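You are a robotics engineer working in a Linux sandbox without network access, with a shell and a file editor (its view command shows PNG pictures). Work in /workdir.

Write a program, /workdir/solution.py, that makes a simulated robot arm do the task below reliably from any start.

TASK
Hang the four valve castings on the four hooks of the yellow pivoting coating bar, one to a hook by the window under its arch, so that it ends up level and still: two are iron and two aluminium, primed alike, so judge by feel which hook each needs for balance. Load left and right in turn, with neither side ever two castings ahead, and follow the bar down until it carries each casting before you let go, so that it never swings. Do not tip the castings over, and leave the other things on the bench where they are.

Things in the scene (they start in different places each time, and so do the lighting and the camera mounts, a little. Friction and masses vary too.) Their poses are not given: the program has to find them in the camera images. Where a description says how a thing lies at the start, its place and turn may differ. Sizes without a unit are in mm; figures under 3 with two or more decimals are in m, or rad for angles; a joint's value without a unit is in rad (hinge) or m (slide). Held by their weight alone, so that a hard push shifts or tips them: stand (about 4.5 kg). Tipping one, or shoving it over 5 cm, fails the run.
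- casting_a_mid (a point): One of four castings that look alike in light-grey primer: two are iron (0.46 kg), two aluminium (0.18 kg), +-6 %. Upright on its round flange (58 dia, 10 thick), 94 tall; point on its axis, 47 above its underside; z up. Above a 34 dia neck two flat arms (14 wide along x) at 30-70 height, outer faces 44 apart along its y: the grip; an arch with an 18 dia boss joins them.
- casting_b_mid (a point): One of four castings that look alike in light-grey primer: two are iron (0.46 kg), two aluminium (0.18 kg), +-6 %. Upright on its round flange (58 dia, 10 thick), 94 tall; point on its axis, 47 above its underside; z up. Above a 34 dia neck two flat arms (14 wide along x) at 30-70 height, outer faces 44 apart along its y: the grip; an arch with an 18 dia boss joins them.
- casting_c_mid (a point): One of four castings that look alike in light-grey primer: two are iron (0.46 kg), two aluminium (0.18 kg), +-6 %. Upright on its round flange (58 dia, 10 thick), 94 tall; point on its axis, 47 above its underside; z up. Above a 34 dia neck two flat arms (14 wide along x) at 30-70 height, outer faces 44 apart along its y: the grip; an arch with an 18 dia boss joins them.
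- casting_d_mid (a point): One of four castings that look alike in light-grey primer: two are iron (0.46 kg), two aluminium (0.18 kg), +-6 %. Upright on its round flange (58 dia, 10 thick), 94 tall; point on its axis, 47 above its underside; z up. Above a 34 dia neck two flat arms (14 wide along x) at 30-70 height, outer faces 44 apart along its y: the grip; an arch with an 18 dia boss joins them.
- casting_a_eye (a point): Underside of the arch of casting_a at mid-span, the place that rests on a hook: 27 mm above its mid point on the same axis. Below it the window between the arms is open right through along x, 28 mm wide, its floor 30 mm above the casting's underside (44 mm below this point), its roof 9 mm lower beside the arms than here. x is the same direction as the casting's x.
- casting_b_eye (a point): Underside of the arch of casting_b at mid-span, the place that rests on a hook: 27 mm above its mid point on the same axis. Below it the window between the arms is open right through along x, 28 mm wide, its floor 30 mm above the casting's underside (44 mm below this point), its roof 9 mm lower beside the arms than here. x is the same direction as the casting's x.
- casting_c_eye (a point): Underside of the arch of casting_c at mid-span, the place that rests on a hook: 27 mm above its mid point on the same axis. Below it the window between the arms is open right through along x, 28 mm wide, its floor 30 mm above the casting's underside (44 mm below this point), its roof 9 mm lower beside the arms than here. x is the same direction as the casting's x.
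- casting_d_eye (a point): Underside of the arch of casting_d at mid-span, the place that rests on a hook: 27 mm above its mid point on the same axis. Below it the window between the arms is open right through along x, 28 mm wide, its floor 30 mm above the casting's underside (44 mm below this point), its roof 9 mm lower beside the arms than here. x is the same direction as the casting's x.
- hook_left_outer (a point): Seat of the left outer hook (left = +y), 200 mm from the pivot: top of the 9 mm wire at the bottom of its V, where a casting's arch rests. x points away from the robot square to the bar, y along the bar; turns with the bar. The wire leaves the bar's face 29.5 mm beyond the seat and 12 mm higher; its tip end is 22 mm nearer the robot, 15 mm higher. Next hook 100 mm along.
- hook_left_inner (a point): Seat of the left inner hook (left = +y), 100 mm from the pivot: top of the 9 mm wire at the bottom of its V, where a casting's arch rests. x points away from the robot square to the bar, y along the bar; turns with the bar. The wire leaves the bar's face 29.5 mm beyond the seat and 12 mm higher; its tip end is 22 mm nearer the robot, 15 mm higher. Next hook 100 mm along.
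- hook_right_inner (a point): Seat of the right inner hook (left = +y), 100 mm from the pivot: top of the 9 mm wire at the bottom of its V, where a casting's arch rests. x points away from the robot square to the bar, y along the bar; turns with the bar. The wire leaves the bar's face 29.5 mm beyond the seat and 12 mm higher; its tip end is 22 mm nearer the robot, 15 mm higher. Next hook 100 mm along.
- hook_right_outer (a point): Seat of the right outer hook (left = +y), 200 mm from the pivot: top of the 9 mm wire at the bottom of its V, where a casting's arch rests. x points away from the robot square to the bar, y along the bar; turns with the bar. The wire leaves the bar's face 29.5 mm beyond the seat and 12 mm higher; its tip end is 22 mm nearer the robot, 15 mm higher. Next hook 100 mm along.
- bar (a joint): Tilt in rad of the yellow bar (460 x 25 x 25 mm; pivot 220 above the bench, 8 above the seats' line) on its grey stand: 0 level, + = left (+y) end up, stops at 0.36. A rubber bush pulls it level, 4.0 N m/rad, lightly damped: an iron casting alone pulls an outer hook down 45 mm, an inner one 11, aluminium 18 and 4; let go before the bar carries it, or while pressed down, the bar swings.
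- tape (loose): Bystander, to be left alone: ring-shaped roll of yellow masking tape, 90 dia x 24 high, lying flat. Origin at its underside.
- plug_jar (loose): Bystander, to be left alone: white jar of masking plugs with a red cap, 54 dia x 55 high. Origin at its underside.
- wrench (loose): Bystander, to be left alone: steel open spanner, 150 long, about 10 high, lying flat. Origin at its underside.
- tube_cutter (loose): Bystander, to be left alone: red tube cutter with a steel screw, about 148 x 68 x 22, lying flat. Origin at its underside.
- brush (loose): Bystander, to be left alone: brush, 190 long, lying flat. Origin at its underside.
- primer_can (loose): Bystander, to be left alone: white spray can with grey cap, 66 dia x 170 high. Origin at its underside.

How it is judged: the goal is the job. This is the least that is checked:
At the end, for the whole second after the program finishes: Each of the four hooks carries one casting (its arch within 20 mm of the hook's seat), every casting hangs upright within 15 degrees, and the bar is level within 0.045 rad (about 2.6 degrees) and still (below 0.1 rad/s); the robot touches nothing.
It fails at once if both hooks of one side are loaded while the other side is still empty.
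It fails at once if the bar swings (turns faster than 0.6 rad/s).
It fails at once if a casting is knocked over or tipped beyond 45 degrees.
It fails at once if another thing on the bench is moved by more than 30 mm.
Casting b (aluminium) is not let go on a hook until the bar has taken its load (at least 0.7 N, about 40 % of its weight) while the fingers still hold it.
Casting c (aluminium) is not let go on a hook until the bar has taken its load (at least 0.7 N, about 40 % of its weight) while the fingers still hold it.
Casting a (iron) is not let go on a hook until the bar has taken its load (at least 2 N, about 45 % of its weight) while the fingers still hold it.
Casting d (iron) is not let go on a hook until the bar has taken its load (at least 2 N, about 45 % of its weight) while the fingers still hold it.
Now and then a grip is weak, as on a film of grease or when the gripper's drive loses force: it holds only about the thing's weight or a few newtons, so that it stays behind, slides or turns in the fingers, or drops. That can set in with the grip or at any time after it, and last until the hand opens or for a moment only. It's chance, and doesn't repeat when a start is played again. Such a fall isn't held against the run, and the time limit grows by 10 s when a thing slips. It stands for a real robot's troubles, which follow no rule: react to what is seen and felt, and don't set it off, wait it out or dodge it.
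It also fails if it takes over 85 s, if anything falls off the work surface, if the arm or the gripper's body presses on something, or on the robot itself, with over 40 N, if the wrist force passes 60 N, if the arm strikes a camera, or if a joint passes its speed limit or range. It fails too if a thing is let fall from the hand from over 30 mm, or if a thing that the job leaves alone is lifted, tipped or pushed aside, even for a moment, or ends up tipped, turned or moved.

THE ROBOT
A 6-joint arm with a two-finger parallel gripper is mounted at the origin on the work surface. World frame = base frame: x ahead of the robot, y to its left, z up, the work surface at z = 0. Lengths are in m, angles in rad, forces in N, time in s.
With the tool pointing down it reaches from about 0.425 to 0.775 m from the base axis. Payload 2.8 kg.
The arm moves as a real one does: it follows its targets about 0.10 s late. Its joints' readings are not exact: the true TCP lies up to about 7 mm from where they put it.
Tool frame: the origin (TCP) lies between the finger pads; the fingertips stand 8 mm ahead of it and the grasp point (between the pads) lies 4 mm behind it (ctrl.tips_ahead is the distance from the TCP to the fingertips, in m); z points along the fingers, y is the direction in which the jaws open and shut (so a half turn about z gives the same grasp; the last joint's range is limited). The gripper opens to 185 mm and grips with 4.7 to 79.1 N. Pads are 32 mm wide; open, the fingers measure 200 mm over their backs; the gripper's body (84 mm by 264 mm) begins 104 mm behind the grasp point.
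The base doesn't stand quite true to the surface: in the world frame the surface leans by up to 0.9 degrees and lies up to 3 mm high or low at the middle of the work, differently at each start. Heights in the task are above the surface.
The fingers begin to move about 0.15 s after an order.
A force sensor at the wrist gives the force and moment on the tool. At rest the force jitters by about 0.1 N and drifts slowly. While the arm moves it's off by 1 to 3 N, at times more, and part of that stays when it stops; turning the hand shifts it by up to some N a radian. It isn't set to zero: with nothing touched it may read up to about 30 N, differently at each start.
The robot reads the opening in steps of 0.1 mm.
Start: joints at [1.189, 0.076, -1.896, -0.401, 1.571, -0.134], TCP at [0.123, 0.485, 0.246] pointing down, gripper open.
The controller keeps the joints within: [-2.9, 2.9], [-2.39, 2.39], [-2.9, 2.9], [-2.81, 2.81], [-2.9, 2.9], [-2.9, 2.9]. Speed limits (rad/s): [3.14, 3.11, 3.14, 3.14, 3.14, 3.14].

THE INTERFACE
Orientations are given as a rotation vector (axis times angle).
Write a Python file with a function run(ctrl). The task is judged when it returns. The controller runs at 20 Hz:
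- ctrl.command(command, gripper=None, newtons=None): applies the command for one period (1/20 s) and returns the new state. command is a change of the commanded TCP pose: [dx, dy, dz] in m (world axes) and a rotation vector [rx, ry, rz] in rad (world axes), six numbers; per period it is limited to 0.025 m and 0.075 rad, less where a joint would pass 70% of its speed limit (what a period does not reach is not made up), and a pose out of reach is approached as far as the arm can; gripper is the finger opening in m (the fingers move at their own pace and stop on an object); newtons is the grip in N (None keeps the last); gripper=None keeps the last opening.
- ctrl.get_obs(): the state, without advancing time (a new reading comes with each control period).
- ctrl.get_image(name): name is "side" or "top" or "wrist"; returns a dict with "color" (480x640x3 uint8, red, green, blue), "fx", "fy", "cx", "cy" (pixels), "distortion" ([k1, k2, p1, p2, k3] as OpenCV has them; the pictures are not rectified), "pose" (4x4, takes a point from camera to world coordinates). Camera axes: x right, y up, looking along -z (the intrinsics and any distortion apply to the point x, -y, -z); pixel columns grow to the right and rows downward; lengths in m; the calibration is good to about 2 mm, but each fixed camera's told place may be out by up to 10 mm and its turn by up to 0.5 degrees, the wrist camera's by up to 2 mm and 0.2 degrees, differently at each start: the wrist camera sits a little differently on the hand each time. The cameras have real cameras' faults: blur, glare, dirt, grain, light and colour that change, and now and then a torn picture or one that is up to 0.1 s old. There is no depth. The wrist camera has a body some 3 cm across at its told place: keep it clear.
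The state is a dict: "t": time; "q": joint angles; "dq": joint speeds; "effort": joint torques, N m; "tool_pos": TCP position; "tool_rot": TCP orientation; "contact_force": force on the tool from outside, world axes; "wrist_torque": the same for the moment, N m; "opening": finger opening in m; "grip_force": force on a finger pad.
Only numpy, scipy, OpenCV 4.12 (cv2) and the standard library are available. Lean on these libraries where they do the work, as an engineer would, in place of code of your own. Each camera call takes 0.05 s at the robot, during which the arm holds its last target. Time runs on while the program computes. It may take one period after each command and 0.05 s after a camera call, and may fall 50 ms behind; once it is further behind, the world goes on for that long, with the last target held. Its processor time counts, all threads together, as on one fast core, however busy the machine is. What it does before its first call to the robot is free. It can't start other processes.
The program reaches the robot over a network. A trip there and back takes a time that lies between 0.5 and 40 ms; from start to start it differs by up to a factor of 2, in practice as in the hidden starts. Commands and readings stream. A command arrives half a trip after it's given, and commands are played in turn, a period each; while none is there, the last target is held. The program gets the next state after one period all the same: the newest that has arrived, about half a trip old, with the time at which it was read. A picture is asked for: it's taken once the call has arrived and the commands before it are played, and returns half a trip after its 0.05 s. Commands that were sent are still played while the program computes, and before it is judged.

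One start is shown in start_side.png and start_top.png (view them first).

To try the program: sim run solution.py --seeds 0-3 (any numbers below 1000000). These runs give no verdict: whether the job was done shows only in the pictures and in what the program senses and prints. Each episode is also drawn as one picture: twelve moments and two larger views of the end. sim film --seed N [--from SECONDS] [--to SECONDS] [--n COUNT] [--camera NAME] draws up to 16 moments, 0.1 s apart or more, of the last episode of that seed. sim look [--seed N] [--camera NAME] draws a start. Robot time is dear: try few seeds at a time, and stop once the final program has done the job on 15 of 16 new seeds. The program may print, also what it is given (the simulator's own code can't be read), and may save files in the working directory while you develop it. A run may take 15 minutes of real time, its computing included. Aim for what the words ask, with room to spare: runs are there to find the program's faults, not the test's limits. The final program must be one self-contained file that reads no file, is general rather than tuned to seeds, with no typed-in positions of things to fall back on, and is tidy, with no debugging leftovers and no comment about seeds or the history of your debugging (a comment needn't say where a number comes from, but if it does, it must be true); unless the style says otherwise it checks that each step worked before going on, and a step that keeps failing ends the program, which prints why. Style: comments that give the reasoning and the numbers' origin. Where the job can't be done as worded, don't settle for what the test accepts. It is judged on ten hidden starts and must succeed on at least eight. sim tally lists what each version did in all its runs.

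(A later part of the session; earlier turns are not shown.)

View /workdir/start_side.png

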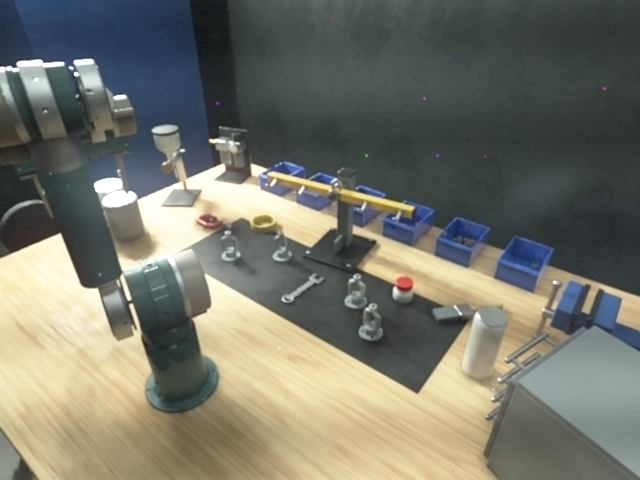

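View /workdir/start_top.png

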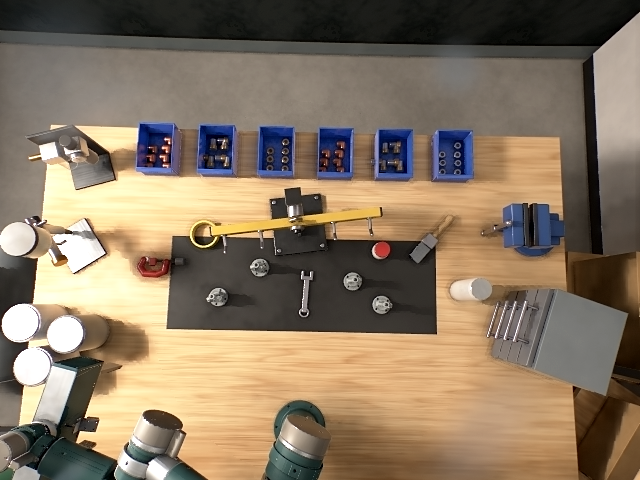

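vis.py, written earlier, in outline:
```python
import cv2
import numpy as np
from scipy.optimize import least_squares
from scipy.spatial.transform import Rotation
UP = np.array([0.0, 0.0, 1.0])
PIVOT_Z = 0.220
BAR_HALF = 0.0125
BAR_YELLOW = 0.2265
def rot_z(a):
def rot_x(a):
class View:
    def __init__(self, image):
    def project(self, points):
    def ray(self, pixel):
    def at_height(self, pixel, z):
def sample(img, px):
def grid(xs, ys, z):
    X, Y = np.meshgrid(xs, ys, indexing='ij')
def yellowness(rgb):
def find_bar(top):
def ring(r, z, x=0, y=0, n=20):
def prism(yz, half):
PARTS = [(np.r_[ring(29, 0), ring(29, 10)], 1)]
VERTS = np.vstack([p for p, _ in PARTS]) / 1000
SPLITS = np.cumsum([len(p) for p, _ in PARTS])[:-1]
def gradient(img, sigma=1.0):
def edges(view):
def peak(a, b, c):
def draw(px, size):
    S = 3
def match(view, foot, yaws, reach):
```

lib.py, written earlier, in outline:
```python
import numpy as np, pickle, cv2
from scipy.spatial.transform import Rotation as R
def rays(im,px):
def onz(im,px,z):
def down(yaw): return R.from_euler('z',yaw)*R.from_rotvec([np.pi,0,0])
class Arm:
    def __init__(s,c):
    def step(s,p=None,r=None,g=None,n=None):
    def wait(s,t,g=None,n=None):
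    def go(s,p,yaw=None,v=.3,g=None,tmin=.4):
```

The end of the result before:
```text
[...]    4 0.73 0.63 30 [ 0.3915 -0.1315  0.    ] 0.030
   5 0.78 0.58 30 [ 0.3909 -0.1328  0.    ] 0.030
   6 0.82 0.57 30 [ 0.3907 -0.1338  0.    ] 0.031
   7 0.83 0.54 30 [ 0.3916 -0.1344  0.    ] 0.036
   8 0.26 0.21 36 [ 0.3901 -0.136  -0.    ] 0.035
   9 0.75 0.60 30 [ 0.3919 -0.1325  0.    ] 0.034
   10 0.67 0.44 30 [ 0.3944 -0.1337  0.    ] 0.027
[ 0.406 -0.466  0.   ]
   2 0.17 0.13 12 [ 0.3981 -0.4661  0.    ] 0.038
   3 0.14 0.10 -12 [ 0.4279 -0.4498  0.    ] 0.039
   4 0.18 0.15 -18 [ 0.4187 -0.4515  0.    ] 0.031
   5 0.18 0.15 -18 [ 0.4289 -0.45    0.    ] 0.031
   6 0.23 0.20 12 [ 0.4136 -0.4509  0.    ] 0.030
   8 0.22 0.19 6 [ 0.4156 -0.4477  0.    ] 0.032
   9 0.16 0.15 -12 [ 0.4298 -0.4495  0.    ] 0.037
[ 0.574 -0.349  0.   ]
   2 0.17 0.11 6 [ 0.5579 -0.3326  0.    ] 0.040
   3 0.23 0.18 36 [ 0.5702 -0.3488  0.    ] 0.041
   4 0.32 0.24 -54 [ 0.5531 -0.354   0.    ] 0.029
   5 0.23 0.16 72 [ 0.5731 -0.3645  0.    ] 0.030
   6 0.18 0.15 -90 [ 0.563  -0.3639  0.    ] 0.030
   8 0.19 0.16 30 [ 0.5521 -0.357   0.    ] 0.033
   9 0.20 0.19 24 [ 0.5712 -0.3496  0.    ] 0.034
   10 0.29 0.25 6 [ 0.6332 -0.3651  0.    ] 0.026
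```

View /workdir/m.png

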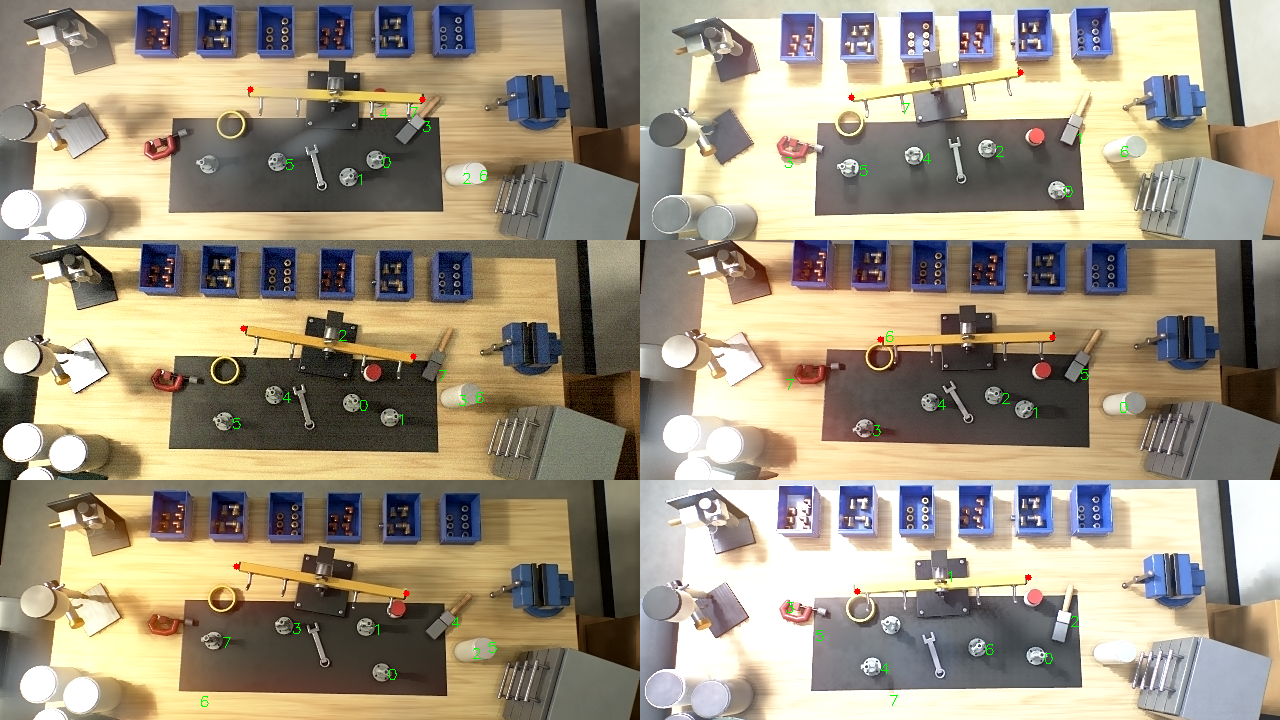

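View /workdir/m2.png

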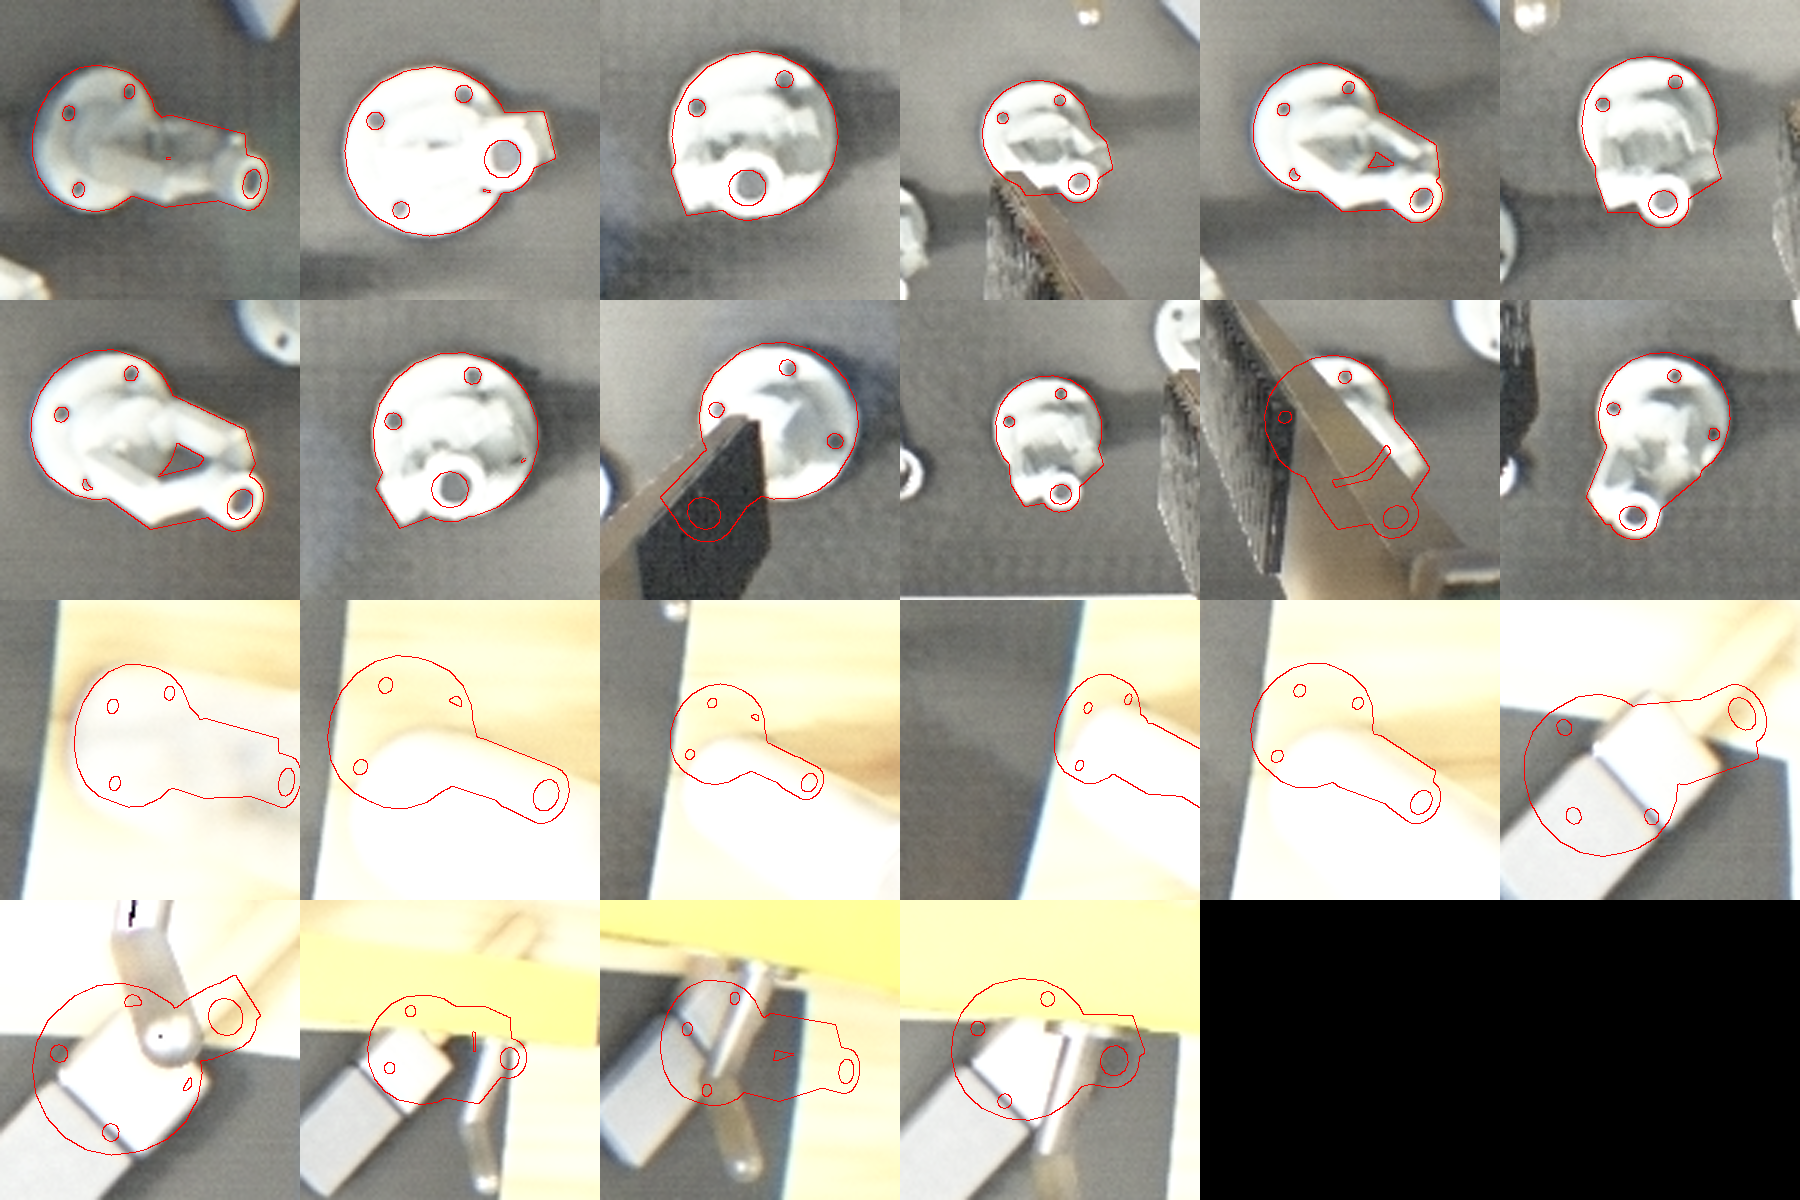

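```bash
cd /workdir; cat >> vis.py <<'E'

def candidates(top, n=10):
    step = 0.003
    pts = grid(np.arange(0.25, 0.70, step), np.arange(-0.55, 0.55, step), 0.008)
    g = gradient(sample(top.grey, top.project(pts)), 0.8)
    g /= np.sqrt((g * g).sum(-1, keepdims=True) + 25)
    t = gradient((np.hypot(*np.mgrid[-14:15, -14:15]) * step < 0.029).astype(np.float32), 0.7)
    score = cv2.matchTemplate(g, t, cv2.TM_CCORR) / np.sqrt((t * t).sum(-1)).sum()
    out = []
    for _ in range(n):
        _, s, _, (j, i) = cv2.minMaxLoc(score)
        out.append((s, pts[i + 14, j + 14] * [1, 1, 0]))
        cv2.circle(score, (j, i), 16, -1e3, -1)
    return out

def on_bar(bar, local):
    return bar[:3] + np.asarray(local) @ (rot_z(bar[3]) @ rot_x(bar[4])).T

def bar_edges(view, bar, reach):
    eye = (view.origin - bar[:3]) @ rot_z(bar[3]) @ rot_x(bar[4])
    h = BAR_HALF
    ys = np.arange(0.035, 0.22, 0.008); ys = np.r_[-ys, ys]
    pts, along, outward = [], [], []
    for s in (-1, 1):
        z = -h if s * eye[0] > h else h
        for y in ys:
            pts.append((s * h, y, z)); along.append((0, 1, 0)); outward.append((s, 0, 0))
        for x in np.linspace(-0.008, 0.008, 5):
            pts.append((x, s * BAR_YELLOW, h)); along.append((1, 0, 0)); outward.append((0, s, 0))
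    pts, along, outward = map(np.array, (pts, along, outward))
    px = view.project(on_bar(bar, pts))
    t = view.project(on_bar(bar, pts + 0.001 * along)) - px
    t /= np.linalg.norm(t, axis=1, keepdims=True)
    n = t[:, ::-1] * [1, -1]
    n *= np.sign(((view.project(on_bar(bar, pts + 0.001 * outward)) - px) * n).sum(1))[:, None]
    offs = np.arange(-reach - 4, reach + 4.1, 0.5)
    line = px[:, None] + n[:, None] * offs[:, None]
    f = view.rgb.astype(np.float32)
    yel = np.minimum(f[..., 0], f[..., 1]) - f[..., 2]
    prof = sum(sample(yel, line + k * t[:, None]) for k in (-2, -1, 0, 1, 2)) / 5
    prof = cv2.GaussianBlur(prof, (9, 1), 2.0)
    drop = prof[:, :-6] - prof[:, 6:]
    j = drop[:, 1:-1].argmax(1) + 1
    rows = np.arange(len(j))
    a, b, c = drop[rows, j - 1], drop[rows, j], drop[rows, j + 1]
    d = offs[j + 3] + 0.5 * np.clip(0.5 * (a - c) / np.minimum(a - 2 * b + c, -1e-6), -1, 1)
    ok = (b > 10) & (px[:, 0] > 12) & (px[:, 0] < 628) & (px[:, 1] > 8) & (px[:, 1] < 330)
    return pts[ok], (px + n * d[:, None])[ok], n[ok], (along[:, 0] > 0)[ok]

def fit_bar(views, bar, sigma, reaches=(18, 8, 4)):
    prior = bar.copy()
    for reach in reaches:
        found = [bar_edges(v, bar, reach) for v in views]
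        def res(b):
            return np.concatenate([((v.project(on_bar(b, p)) - px) * n).sum(1) for v, (p, px, n, e) in zip(views, found)] + [(b - prior) / sigma])
        fit = least_squares(res, bar, loss='soft_l1' if reach > 10 else 'cauchy', f_scale=1.0, x_scale=[.001] * 3 + [.005] * 2, max_nfev=12)
        bar = fit.x
    return bar, found, fit.fun[:-5]
E
cat > t2.py <<'E'
from vis import *
import pickle,time
np.set_printoptions(precision=4,suppress=True,linewidth=200)
D=pickle.load(open('d/p0.pkl','rb'));L,I=pickle.load(open('d/p1.pkl','rb'))
for k in range(1,7):
    im=dict(D['top']);im['color']=cv2.imread(f'pics/look_{k}.png')[...,::-1].copy();v=View(im)
    print([(round(s,2),round(match(v,p,np.radians(np.arange(-90,90,15)),3)[:,0].max().item(),2),round(p[1].item(),2)) for s,p in candidates(v)])
s,b0=find_bar(View(D['top']));print(b0)
for ks in ([4,6],[4,5,6],[7,8,9],[4,5,6,7,8,9],[5],[7],[8],[9]):
    t=time.time();b,f,r=fit_bar([View(I[k]) for k in ks],b0 if len(ks)>1 else bb,np.array([.02,.02,.005,.05,.02]));print(ks,b,len(r),np.median(abs(r)),(abs(r)<1.5).mean(),time.time()-t)
    if len(ks)==6: bb=b;ff=f;rr=r
out=[];i=0
for k,(p,px,n,e) in zip(range(4,10),ff):
    r=rr[i:i+len(p)];i+=len(p);print(k,r[e],np.median(r[~e&(p[:,0]>0)]),np.median(r[~e&(p[:,0]<0)]))
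    v=View(I[k]);o=cv2.resize(v.rgb[40:260,:,::-1],None,fx=1.5,fy=1.5)
    P=lambda u:tuple(np.rint((u-[0,40]+.5)*1.5-.5).astype(int))
    for u in px: cv2.circle(o,P(u),1,(255,0,0),-1)
    for y in(-.2,-.1,.1,.2):
        w=v.project(on_bar(bb,[(-.0125,y,-.0005),(-.042,y,-.0125),(-.064,y,.0025)]))
        for a in (0,1): cv2.line(o,P(w[a]),P(w[a+1]),(0,0,255))
    out.append(o)
cv2.imwrite('m.png',np.vstack([np.hstack(out[k:k+2]) for k in (0,2,4)]))
E
python3 t2.py
```

View /workdir/m.png

```text
[(0.86, 0.68, -0.22), (0.86, 0.72, -0.13), (0.85, 0.62, 0.1), (0.67, 0.51, -0.47), (0.64, 0.51, 0.31), (0.56, 0.42, 0.46), (0.53, 0.47, -0.21), (0.51, 0.32, -0.44), (0.48, 0.36, 0.18), (0.44, 0.39, 0.02)]
[(0.87, 0.74, 0.1), (0.87, 0.72, -0.13), (0.86, 0.5, -0.28), (0.82, 0.67, -0.35), (0.76, 0.62, 0.31), (0.46, 0.34, 0.44), (0.44, 0.41, 0.13), (0.43, 0.31, -0.09), (0.43, 0.25, 0.03), (0.42, 0.32, 0.3)]
[(0.91, 0.69, -0.14), (0.88, 0.65, 0.1), (0.85, 0.71, -0.26), (0.84, 0.46, -0.21), (0.81, 0.58, 0.26), (0.71, 0.6, -0.46), (0.57, 0.35, 0.08), (0.55, 0.43, 0.13), (0.49, 0.31, 0.25), (0.47, 0.35, -0.19)]
[(0.89, 0.74, -0.15), (0.88, 0.72, -0.25), (0.86, 0.65, 0.05), (0.86, 0.5, -0.3), (0.78, 0.58, 0.26), (0.51, 0.3, -0.41), (0.5, 0.31, -0.47), (0.47, 0.36, 0.2), (0.42, 0.32, 0.41), (0.4, 0.35, -0.48)]
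[(0.9, 0.72, -0.19), (0.88, 0.7, -0.23), (0.81, 0.61, 0.07), (0.71, 0.54, -0.51), (0.63, 0.43, 0.3), (0.6, 0.4, 0.25), (0.54, 0.42, -0.29), (0.49, 0.33, 0.22), (0.44, 0.23, 0.04), (0.43, 0.32, 0.42)]
[(0.86, 0.66, -0.1), (0.83, 0.74, -0.28), (0.8, 0.58, 0.18), (0.77, 0.7, 0.24), (0.53, 0.36, -0.5), (0.48, 0.28, -0.37), (0.46, 0.31, 0.27), (0.43, 0.25, 0.02), (0.42, 0.31, 0.45), (0.4, 0.28, -0.45)]
[ 0.6155 -0.0933  0.22   -0.0698  0.    ]
[4, 6] [ 0.6044 -0.0892  0.2197 -0.0494  0.0013] 170 0.4143422596079218 0.8941176470588236 0.019573688507080078
[4, 5, 6] [ 0.6045 -0.085   0.222  -0.0495  0.0006] 268 0.34855436317794947 0.9291044776119403 0.023038148880004883
[7, 8, 9] [ 0.6057 -0.0843  0.2168 -0.0501 -0.0131] 201 0.36639176921926964 0.8805970149253731 0.026492595672607422
[4, 5, 6, 7, 8, 9] [ 0.6048 -0.0852  0.2214 -0.0487 -0.0022] 469 0.6518254254296908 0.9019189765458422 0.04783296585083008
[5] [ 0.6045 -0.0837  0.2222 -0.0504 -0.0075] 101 0.23231516523708354 0.9900990099009901 0.009407758712768555
[7] [ 0.6068 -0.084   0.2126 -0.0447  0.0039] 57 0.3348646383582493 0.9122807017543859 0.008495330810546875
[8] [ 0.6065 -0.0801  0.212  -0.0475  0.0113] 82 0.21049291503955297 0.975609756097561 0.008830547332763672
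[9] [ 0.6054 -0.0885  0.2178 -0.0491 -0.005 ] 68 0.2685668343057199 0.9852941176470589 0.009644031524658203
4 [-4.0597 -4.1063 -4.1335 -4.1145 -3.9548] -0.08325471263609427 -0.2656518817599042
5 [ 0.1942  0.1826  0.0581  0.1114  0.2843 -1.3033 -1.1933 -1.0435 -0.9161 -0.7309] 0.32624024361422144 -0.32255163250423113
6 [-1.167  -1.0241 -0.9249 -0.9156 -0.533 ] 0.7955053746253418 -0.22145199247032615
7 [0.3009 0.636  0.8838 0.575  0.441 ] 0.7393534437164022 1.211975056406448
8 [-0.7993 -0.6501 -0.6111 -0.4828 -0.325 ] 0.49296664864881684 1.2714800768539662
9 [-1.846  -1.8851 -2.0464 -2.0834 -1.9604] -0.25296509080274204 1.0162789446017606
```

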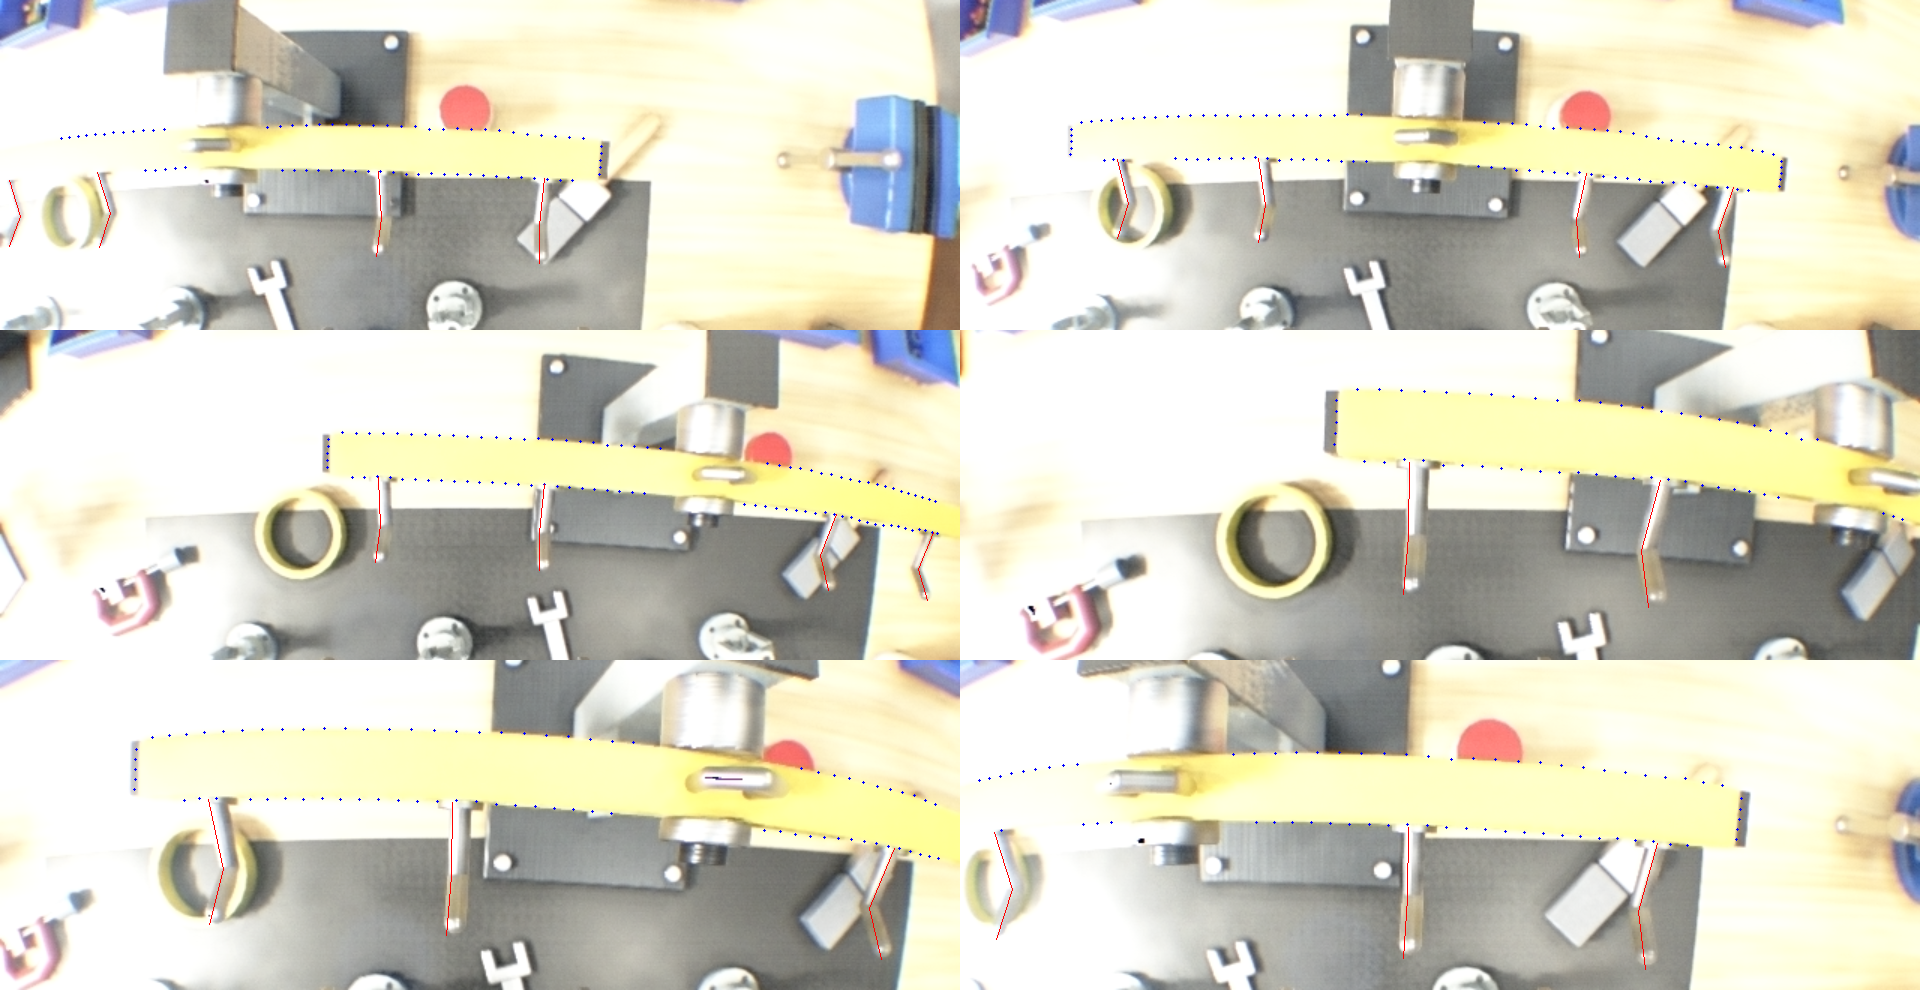

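```bash
cd /workdir; cat >> vis.py <<'E'

HOOKS = (0.2, 0.1, -0.1, -0.2)
WIRE = np.array([(-0.0125, 0, -0.0005), (-0.042, 0, -0.0125), (-0.064, 0, 0.0025)])

def wire_marks(view, bar, reach, hooks):
    if not hasattr(view, 'G'):
        view.G = edges(view)
    pts, pix, nor = [], [], []
    offs = np.arange(-reach, reach + 0.1, 0.5)
    for y in hooks:
        for a, b, span in ((WIRE[0], WIRE[1], (0.3, 0.9)), (WIRE[1], WIRE[2], (0.1, 0.75))):
            local = a + np.linspace(*span, 9)[:, None] * (b - a) + [0, y, 0]
            world = on_bar(bar, local)
            px = view.project(world)
            if not (15 < px[4, 0] < 625 and 10 < px[4, 1] < 330):
                continue
            t = px[-1] - px[0]
            n = np.array([t[1], -t[0]]) / np.linalg.norm(t)
            side = np.cross(world[-1] - world[0], world[4] - view.origin)
            half = abs((view.project(world[4] + 0.0045 * side / np.linalg.norm(side)) - px[4]) @ n)
            score = 0
            for s in (-1, 1):
                g = sample(view.G, px[:, None] + n * (offs + s * half)[:, None])
                score = score + np.sqrt(np.abs(g @ n).mean(0) + .01)
            j = score[1:-1].argmax() + 1
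            if score[j] > 1.4:
                pts.append(local[4]); nor.append(n)
                pix.append(px[4] + n * (offs[j] + 0.5 * np.clip(peak(*score[j - 1:j + 2]), -1, 1)))
    return np.reshape(pts, (-1, 3)), np.reshape(pix, (-1, 2)), np.reshape(nor, (-1, 2))
E
cat > t3.py <<'E'
from vis import *
import pickle,time
np.set_printoptions(precision=4,suppress=True,linewidth=200)
L,I=pickle.load(open('d/p1.pkl','rb'))
b0=np.array([ 0.6048,-0.0852,0.2214,-0.0487,-0.0022])
for ks in ([4,6],[4,5,6],[7,8,9],[4,5,6,7,8,9],[4],[5],[6],[7],[8],[9]):
    V=[View(I[k]) for k in ks];b=np.r_[b0,0,0]
    for reach in (6,4):
        F=[bar_edges(v,b[:5],reach) for v in V];W=[wire_marks(v,b[:5],reach,HOOKS) for v in V]
        def res(b,split=False):
            e=[((v.project(on_bar(b,p+np.c_[0*e,np.sign(p[:,1])*e*b[5],0*e]))-px)*n).sum(1)+b[6]*~e for v,(p,px,n,e) in zip(V,F)]
            w=[((v.project(on_bar(b,p))-px)*n).sum(1) for v,(p,px,n) in zip(V,W)]
            if split: return e,w
            return np.concatenate([.4*x for x in e]+w+[(b-np.r_[b0,0,0])/[.02,.02,.01,.05,.02,.01,2]])
        b=least_squares(res,b,loss='cauchy',x_scale=[.001]*6+[1]).x
    print(ks,b,[x.round(1) for x in res(b,1)[1]][:3])
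    if ks==[7,8,9]: bb=b
out=[]
for k,y in((7,.2),(7,.1),(8,.2),(8,.1),(9,-.1),(9,-.2),(8,-.1),(9,.1)):
    v=View(I[k]);u=np.clip(v.project(on_bar(bb,(-.035,y,0))).astype(int)-60,0,[520,360]);o=cv2.resize(v.rgb[u[1]:u[1]+120,u[0]:u[0]+120,::-1],None,fx=4,fy=4,interpolation=cv2.INTER_CUBIC)
    for q in np.r_[WIRE,[(-.042,0,-.008),(-.064,0,.007)]]: cv2.circle(o,tuple(np.rint((v.project(on_bar(bb,q+[0,y,0]))-u)*4+1.5).astype(int)),3,(0,0,255),-1)
    out.append(o)
cv2.imwrite('m.png',np.vstack([np.hstack(out[k:k+4]) for k in (0,4)]))
E
python3 t3.py
```

View /workdir/m.png

```text
[4, 6] [ 0.6045 -0.0866  0.2204 -0.049   0.005   0.0024 -0.0247] [array([ 0.2,  1. ,  1. ,  0.2,  0.7, -0.3]), array([-2.1, -0.9,  2.5, -0.5, -0.3, -0. ,  1.5,  0.1])]
[4, 5, 6] [ 0.6046 -0.0867  0.2195 -0.049   0.0095  0.0024  0.0475] [array([ 0.5,  1.2,  1.3,  0.4,  0.5, -0.4]), array([-0.7,  0.7, -0.8,  0.2,  0.5,  1. ,  0.2]), array([-2.1, -0.9,  2.4, -0.6, -1.1, -0.8,  0.5, -0.7])]
[7, 8, 9] [ 0.6053 -0.0882  0.218  -0.0469  0.0136  0.0028 -0.4534] [array([-0.7, -0.7,  0.1, -1.5]), array([-0.2,  0.9, -0.1, -0. ,  0.2, -1.5]), array([-2.8, -2.7,  0.7,  0.9,  0.5, -0.1])]
[4, 5, 6, 7, 8, 9] [ 0.605  -0.0876  0.219  -0.0479  0.0124  0.0023 -0.1867] [array([1.3, 1.9, 2.5, 1.5, 1. , 0.6]), array([0.1, 1.4, 0.3, 1.2, 1.1, 1.1, 0.7]), array([-1.2,  0.1,  3.5,  0.4, -1. , -0.4,  0.2, -0.4])]
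[4] [ 0.6048 -0.0862  0.2214 -0.0491 -0.0006  0.0027  0.2354] [array([-0.3,  0.4,  0.3, -0.5,  0.6, -0.4])]
[5] [ 0.6046 -0.0864  0.2187 -0.0495  0.0088  0.0025  0.1253] [array([-0.4,  0.9, -0.8,  0.2,  0. ,  0.3, -0.4])]
[6] [ 0.6043 -0.0875  0.2189 -0.0506  0.0021  0.0036 -0.1793] [array([-0.8,  0.3,  3.2,  0.1, -0.3, -0.3,  1.5, -0.1])]
[7] [ 0.6055 -0.0884  0.2193 -0.0461 -0.0003  0.003  -0.761 ] [array([ 0. ,  0. ,  0.5, -1. ])]
[8] [ 0.6052 -0.0882  0.2186 -0.0477  0.0112  0.0033 -0.7274] [array([-0.3,  0.8, -0.1, -0.1,  1. , -1. ])]
[9] [ 0.6055 -0.0875  0.216  -0.0484 -0.0032  0.0023  0.1885] [array([ 0.4, -1. ,  3.4, -0.2,  0.4, -0.4])]
```

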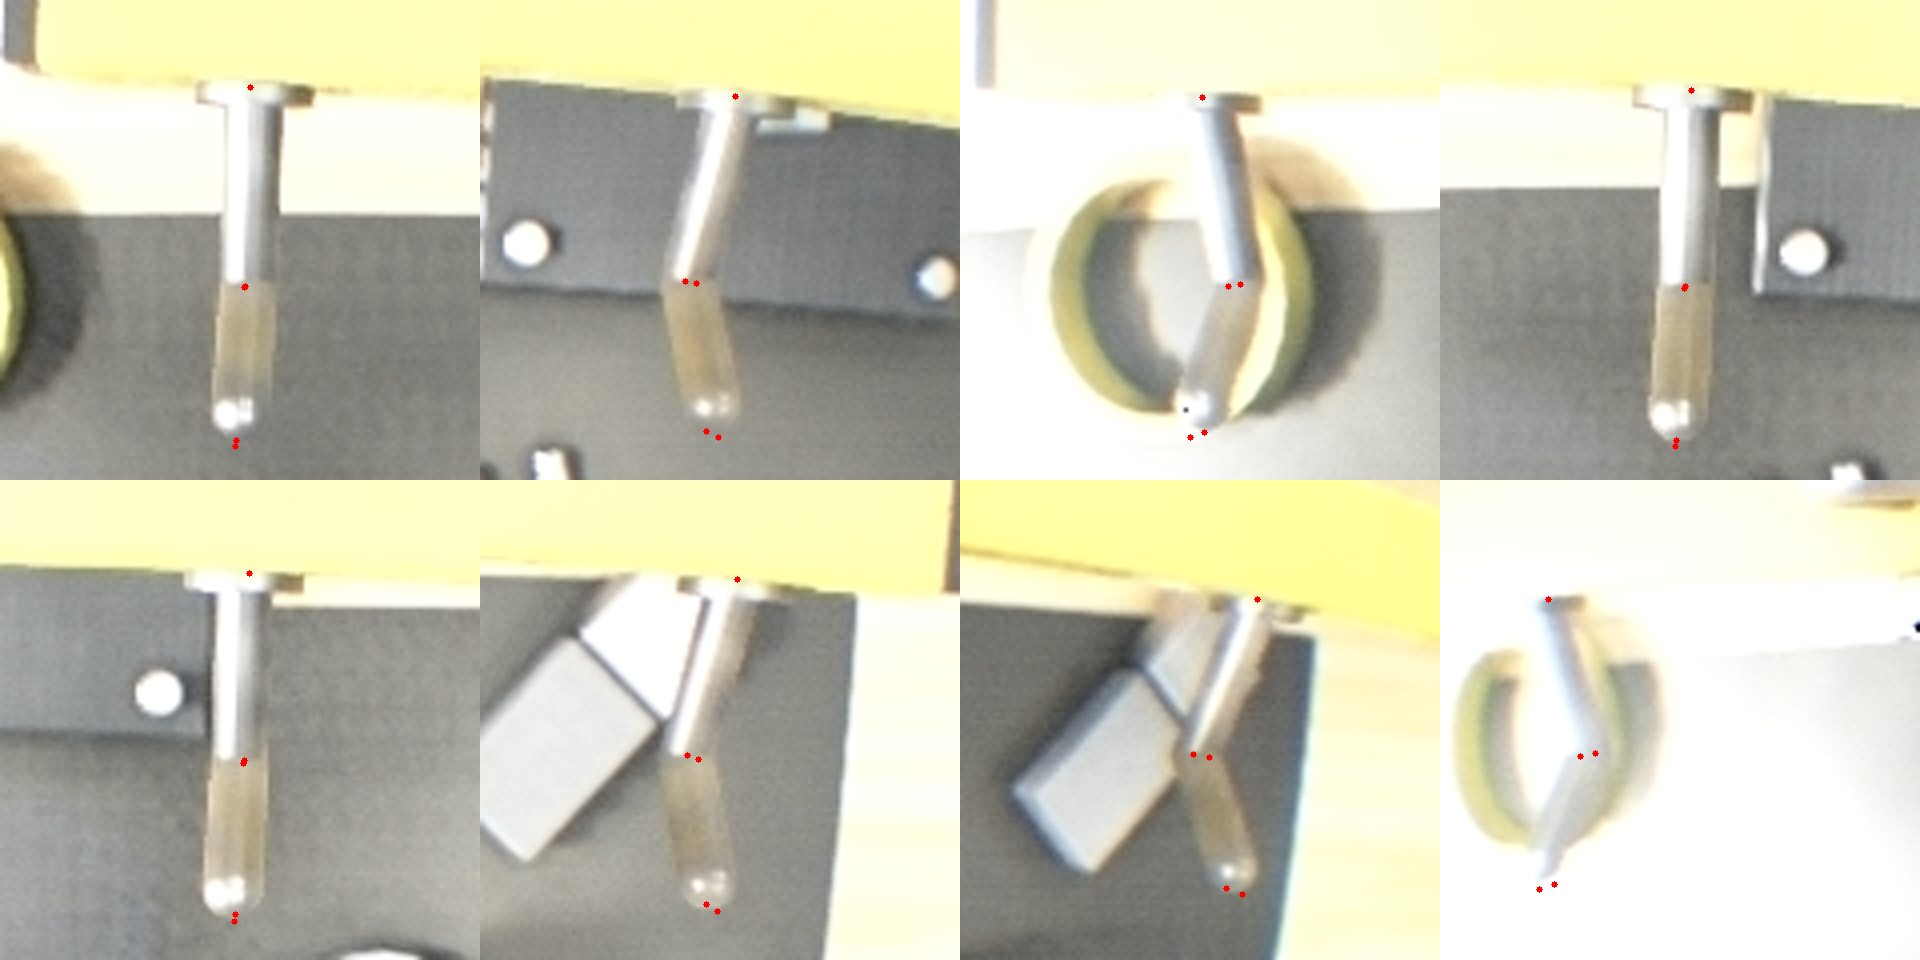

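```bash
cd /workdir; mkdir -p tops; for s in $(seq 0 39); do f=$(sim look --seed $s --camera top | awk '{print $2}'); cp $f tops/$s.png; done
cat > t4.py <<'E'
from vis import *
import pickle
np.set_printoptions(precision=3,suppress=True,linewidth=200)
D=pickle.load(open('d/p0.pkl','rb'))
for k in range(40):
    im=dict(D['top']);im['color']=cv2.imread(f'tops/{k}.png')[...,::-1].copy();v=View(im)
    s,b=find_bar(v);ys=np.radians(np.arange(-90,90,6));o=[]
    for sc,p in candidates(v):
        m=match(v,p,ys,3);j=m[:,0].argmax();l=(p-b[:3])@rot_z(b[3]);o.append((m[j,0],-l[0],l[1],np.degrees(ys[j]),np.hypot(*p[:2])))
    o.sort(reverse=True)
    print(k,'%.2f'%s,b[:2],'%3.0f'%np.degrees(b[3]),' | '.join('%.2f d%3.0f y%4.0f a%3.0f r%3.0f'%(a,d*1e3,y*1e3,t,r*1e3) for a,d,y,t,r in o[:4]),'|| %.2f'%o[4][0])
E
python3 t4.py
cat > k.py <<'E'
from lib import *
from scipy.optimize import least_squares
np.set_printoptions(precision=4,suppress=True,linewidth=200)
L,I=pickle.load(open('d/p1.pkl','rb'))
q=np.array([l['q'] for l in L]);p=np.array([l['tool_pos'] for l in L])
print(q[::25],p[::25])
r=p[:,0]*np.cos(q[:,0])+p[:,1]*np.sin(q[:,0]);s=-p[:,0]*np.sin(q[:,0])+p[:,1]*np.cos(q[:,0]);print(s.mean(),s.std())
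a=q[:,1];b=q[:,1]-q[:,2]
A=np.c_[np.ones(len(q)),np.sin(a),np.cos(a),np.sin(b),np.cos(b)]
for y in (r,p[:,2]):
    c=np.linalg.lstsq(A,y,rcond=None)[0];print(c,np.std(A@c-y))
E
python3 k.py
```

```text
0 0.13 [ 0.616 -0.089]  -4 0.72 d209 y -58 a-60 r424 | 0.68 d149 y-141 a-72 r507 | 0.63 d174 y 173 a 24 r464 | 0.54 d195 y 388 a -6 r545 || 0.51
1 0.13 [0.644 0.018]   8 0.76 d155 y 108 a 84 r486 | 0.72 d167 y-126 a  0 r513 | 0.67 d331 y-324 a 78 r502 | 0.64 d166 y 316 a -6 r534 || 0.49
2 0.13 [ 0.594 -0.068] -10 0.73 d131 y-101 a-36 r471 | 0.72 d155 y-224 a-84 r481 | 0.66 d144 y 149 a 54 r489 | 0.59 d 61 y-412 a-84 r655 || 0.59
3 0.14 [ 0.606 -0.064]   0 0.74 d179 y-183 a-54 r493 | 0.74 d134 y -87 a-18 r496 | 0.67 d152 y 117 a 66 r457 | 0.57 d233 y 324 a 12 r455 || 0.50
4 0.12 [ 0.602 -0.049] -10 0.73 d 76 y-157 a-18 r534 | 0.71 d210 y-226 a 72 r426 | 0.62 d113 y 105 a 12 r513 | 0.54 d 99 y-480 a-90 r657 || 0.43
5 0.14 [ 0.59  -0.001]   4 0.74 d203 y-269 a  0 r495 | 0.70 d197 y 251 a-84 r444 | 0.66 d160 y -85 a-60 r447 | 0.60 d 66 y 185 a -6 r541 || 0.37
6 0.15 [0.625 0.014]   4 0.70 d193 y -52 a 18 r439 | 0.68 d223 y-264 a 24 r497 | 0.68 d185 y 284 a  6 r508 | 0.65 d172 y  81 a-90 r456 || 0.55
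7 0.14 [ 0.614 -0.017]  12 0.80 d120 y -56 a-12 r517 | 0.74 d222 y-203 a-78 r511 | 0.70 d146 y 140 a-84 r451 | 0.63 d225 y-432 a-78 r687 || 0.54
8 0.15 [0.594 0.052]   4 0.68 d206 y-294 a 78 r483 | 0.68 d185 y-160 a-12 r438 | 0.64 d162 y 205 a 66 r485 | 0.63 d172 y 119 a 18 r444 || 0.51
9 0.15 [ 0.617 -0.013]  10 0.72 d205 y-210 a-84 r519 | 0.70 d115 y 146 a 72 r490 | 0.69 d192 y -30 a 72 r440 | 0.63 d208 y 345 a-12 r456 || 0.49
10 0.15 [ 0.65  -0.006] -12 0.69 d203 y  12 a 72 r456 | 0.68 d178 y-204 a-78 r465 | 0.66 d175 y-332 a-90 r504 | 0.58 d 37 y-481 a 84 r696 || 0.49
11 0.11 [ 0.571 -0.091]  -2 0.76 d134 y-101 a-36 r472 | 0.68 d195 y-175 a-90 r452 | 0.60 d151 y 199 a-90 r442 | 0.48 d 44 y-194 a-42 r592 || 0.38
12 0.15 [0.611 0.076]   2 0.68 d159 y-138 a 78 r462 | 0.68 d181 y 103 a-84 r461 | 0.67 d179 y-260 a-24 r481 | 0.67 d159 y 204 a  0 r523 || 0.41
13 0.15 [ 0.641 -0.101]   4 0.66 d138 y 200 a-24 r498 | 0.66 d183 y -25 a  0 r481 | 0.65 d180 y-151 a -6 r541 | 0.56 d 24 y-108 a-24 r660 || 0.48
14 0.15 [ 0.614 -0.051]   4 0.68 d179 y-274 a-18 r565 | 0.64 d125 y -19 a-30 r496 | 0.63 d102 y 187 a 24 r515 | 0.55 d185 y-397 a-90 r648 || 0.54
15 0.14 [ 0.626 -0.004]   0 0.68 d214 y-249 a  6 r483 | 0.62 d157 y-156 a-12 r496 | 0.60 d136 y  51 a 18 r492 | 0.56 d202 y 303 a  6 r519 || 0.44
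16 0.14 [ 0.637 -0.025]  -2 0.72 d227 y 142 a 42 r433 | 0.70 d269 y 228 a-78 r432 | 0.68 d186 y-351 a 12 r574 | 0.68 d152 y-113 a -6 r499 || 0.36
17 0.15 [ 0.609 -0.069]  -4 0.70 d130 y  71 a 72 r484 | 0.69 d 85 y-230 a-72 r586 | 0.67 d182 y -89 a-30 r445 | 0.61 d244 y 322 a 12 r472 || 0.54
18 0.14 [0.663 0.034]  -2 0.73 d183 y-317 a-30 r545 | 0.70 d166 y  49 a  6 r507 | 0.65 d113 y -87 a 12 r549 | 0.50 d157 y 224 a 18 r577 || 0.43
19 0.14 [0.583 0.05 ]  -6 0.71 d 91 y-369 a  6 r548 | 0.68 d100 y-195 a-84 r482 | 0.60 d144 y 108 a 24 r483 | 0.58 d251 y 173 a-12 r431 || 0.52
20 0.15 [ 0.638 -0.009]  -2 0.66 d146 y-126 a-60 r504 | 0.64 d127 y-347 a-24 r611 | 0.54 d129 y 157 a 18 r536 | 0.53 d160 y-496 a-90 r679 || 0.52
21 0.14 [ 0.605 -0.072]   2 0.68 d177 y 110 a 78 r425 | 0.67 d234 y-143 a  0 r437 | 0.67 d128 y -36 a-78 r491 | 0.52 d 77 y-136 a-12 r572 || 0.50
22 0.14 [ 0.627 -0.074]   4 0.73 d190 y 375 a 18 r502 | 0.66 d221 y -70 a-78 r442 | 0.59 d165 y 208 a 24 r464 | 0.54 d233 y-250 a-36 r534 || 0.36
23 0.13 [ 0.638 -0.101]  -2 0.67 d122 y-231 a 12 r605 | 0.65 d218 y -78 a 78 r452 | 0.64 d124 y 150 a  6 r523 | 0.55 d -5 y-278 a-12 r739 || 0.46
24 0.14 [ 0.606 -0.004]   0 0.73 d191 y-291 a  6 r509 | 0.71 d164 y-117 a-24 r458 | 0.68 d173 y  75 a 66 r439 | 0.52 d134 y 306 a -6 r560 || 0.46
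25 0.15 [0.605 0.009]   6 0.65 d129 y  49 a  0 r474 | 0.62 d142 y 213 a-84 r488 | 0.60 d151 y-102 a 30 r479 | 0.58 d156 y-207 a-84 r518 || 0.47
26 0.15 [ 0.655 -0.096]  -4 0.67 d176 y-149 a-18 r523 | 0.65 d113 y -66 a -6 r560 | 0.63 d170 y 107 a 18 r494 | 0.58 d187 y-381 a 84 r640 || 0.40
27 0.14 [0.602 0.004]   0 0.73 d118 y-314 a-24 r575 | 0.69 d181 y-164 a-42 r450 | 0.63 d112 y  97 a 30 r500 | 0.60 d 88 y-488 a-72 r706 || 0.59
28 0.13 [0.591 0.024]  -2 0.75 d140 y-174 a-78 r468 | 0.70 d117 y  28 a 12 r478 | 0.67 d213 y-306 a 18 r458 | 0.56 d152 y 252 a 36 r529 || 0.48
29 0.12 [ 0.622 -0.016]   0 0.79 d 87 y-144 a-24 r558 | 0.74 d198 y-297 a  0 r527 | 0.61 d195 y  24 a 12 r427 | 0.60 d192 y 225 a-12 r478 || 0.51
30 0.15 [0.617 0.046]   6 0.73 d238 y-300 a-78 r496 | 0.69 d130 y-163 a 12 r521 | 0.66 d183 y  80 a 66 r440 | 0.57 d130 y 325 a 36 r577 || 0.49
31 0.15 [ 0.607 -0.021]  -8 0.68 d129 y-246 a-18 r509 | 0.63 d197 y  87 a 72 r434 | 0.63 d185 y -84 a-90 r420 | 0.59 d 86 y-464 a-90 r655 || 0.49
32 0.15 [0.603 0.04 ]   4 0.74 d106 y-151 a 78 r522 | 0.71 d207 y-304 a-90 r501 | 0.64 d133 y 109 a 84 r484 | 0.35 d -2 y 410 a  6 r731 || 0.34
33 0.15 [ 0.657 -0.034]  -2 0.68 d199 y-364 a  6 r592 | 0.67 d204 y-133 a-30 r476 | 0.66 d184 y 138 a 84 r490 | 0.53 d169 y 306 a  0 r571 || 0.51
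34 0.15 [ 0.573 -0.019]  -2 0.73 d143 y 148 a 24 r456 | 0.62 d128 y-347 a 24 r564 | 0.60 d124 y-136 a-60 r470 | 0.59 d105 y 357 a 24 r590 || 0.49
35 0.15 [ 0.637 -0.046]   4 0.76 d278 y-183 a 72 r447 | 0.74 d120 y-127 a 24 r556 | 0.71 d202 y 128 a 60 r432 | 0.63 d187 y 298 a-24 r492 || 0.38
36 0.15 [0.586 0.024]   0 0.67 d216 y-289 a -6 r455 | 0.66 d159 y -91 a-24 r432 | 0.59 d114 y 119 a 24 r493 | 0.55 d 63 y-283 a-30 r584 || 0.54
37 0.15 [ 0.603 -0.012]   4 0.76 d109 y 145 a 78 r500 | 0.73 d172 y-109 a-24 r459 | 0.72 d178 y-202 a-90 r494 | 0.71 d217 y 237 a 78 r425 || 0.48
38 0.15 [ 0.612 -0.048]   2 0.68 d153 y 127 a 72 r460 | 0.67 d201 y-295 a  6 r547 | 0.63 d172 y 275 a 78 r483 | 0.61 d182 y-445 a-90 r669 || 0.61
39 0.15 [0.646 0.056]   0 0.65 d222 y-135 a 12 r431 | 0.60 d192 y 114 a  6 r485 | 0.54 d225 y-564 a-90 r660 | 0.53 d204 y-282 a 72 r496 || 0.48
[[ 1.189   0.0767 -1.8964 -0.4005  1.5708 -0.134 ]
 [ 0.6507  0.0143 -1.7559 -0.2037  1.5708  0.1501]
 [ 0.5119  0.2642 -2.025  -0.7198  1.5699  0.511 ]
 [ 0.0719  0.0451 -2.3051 -0.7815  1.5697  0.0763]
 [-0.3098 -0.0588 -2.4081 -0.7836  1.5698 -0.3118]
 [-0.5906  0.1193 -2.2205 -0.7705  1.5717 -0.5913]
 [-0.5689  0.0023 -1.7817 -0.2148  1.5717 -0.5685]
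 [-0.5314  0.1626 -1.4793 -0.0723  1.5716 -0.5283]
 [-0.2479  0.0468 -1.6165 -0.0924  1.5716 -0.2431]
 [ 0.0292  0.0731 -1.7324 -0.2482  1.5704  0.0326]
 [-0.0917  0.1271 -1.9424 -0.5001  1.5703 -0.091 ]
 [-0.4242  0.1793 -1.878  -0.4928  1.5704 -0.4224]
 [-0.4779  0.2097 -1.8273 -0.4644  1.5714 -0.4771]
 [-0.477   0.1876 -1.7886 -0.4073  1.5714 -0.4771]
 [-0.477   0.1872 -1.7877 -0.4059  1.5714 -0.4771]
 [-0.477   0.208  -1.8302 -0.4691  1.5714 -0.4772]
 [-0.477   0.2113 -1.8364 -0.4788  1.5714 -0.4771]
 [-0.477   0.1872 -1.7878 -0.4059  1.5714 -0.4771]
 [-0.477   0.205  -1.8249 -0.461   1.5719 -0.4771]
 [-0.477   0.2098 -1.8318 -0.4637  1.5719 -0.4771]
 [-0.477   0.1923 -1.8026 -0.4342  1.5714 -0.4771]
 [-0.477   0.1901 -1.7922 -0.4145  1.5714 -0.4771]
 [-0.477   0.2094 -1.8336 -0.4777  1.5714 -0.4771]
 [-0.477   0.2113 -1.8364 -0.4787  1.5714 -0.4771]] [[ 0.1224  0.4843  0.2457]
 [ 0.3499  0.3504  0.3018]
 [ 0.4178  0.3111  0.1609]
 [ 0.4208  0.097   0.1609]
 [ 0.3916 -0.0555  0.1615]
 [ 0.4157 -0.1979  0.1606]
 [ 0.4446 -0.2047  0.2975]
 [ 0.5067 -0.2201  0.3316]
 [ 0.5066 -0.0591  0.3298]
 [ 0.5103  0.0816  0.2932]
 [ 0.5065  0.0204  0.2205]
 [ 0.5052 -0.155   0.2216]
 [ 0.5063 -0.1868  0.2228]
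 [ 0.5067 -0.1864  0.2404]
 [ 0.5066 -0.1864  0.2408]
 [ 0.5066 -0.1864  0.2234]
 [ 0.5067 -0.1864  0.2208]
 [ 0.5066 -0.1864  0.2407]
 [ 0.5067 -0.1863  0.2257]
 [ 0.5048 -0.1853  0.2205]
 [ 0.5083 -0.1873  0.2371]
 [ 0.5071 -0.1867  0.239 ]
 [ 0.5074 -0.1869  0.2228]
 [ 0.5067 -0.1865  0.2208]]
0.0669152886857203 0.00017006684305164333
[ 0.2269  0.3581 -0.0208  0.2846 -0.0025] 0.0007314268513065591
[ 0.0032 -0.0046  0.3478  0.0056  0.2755] 0.0005752913496415596
```

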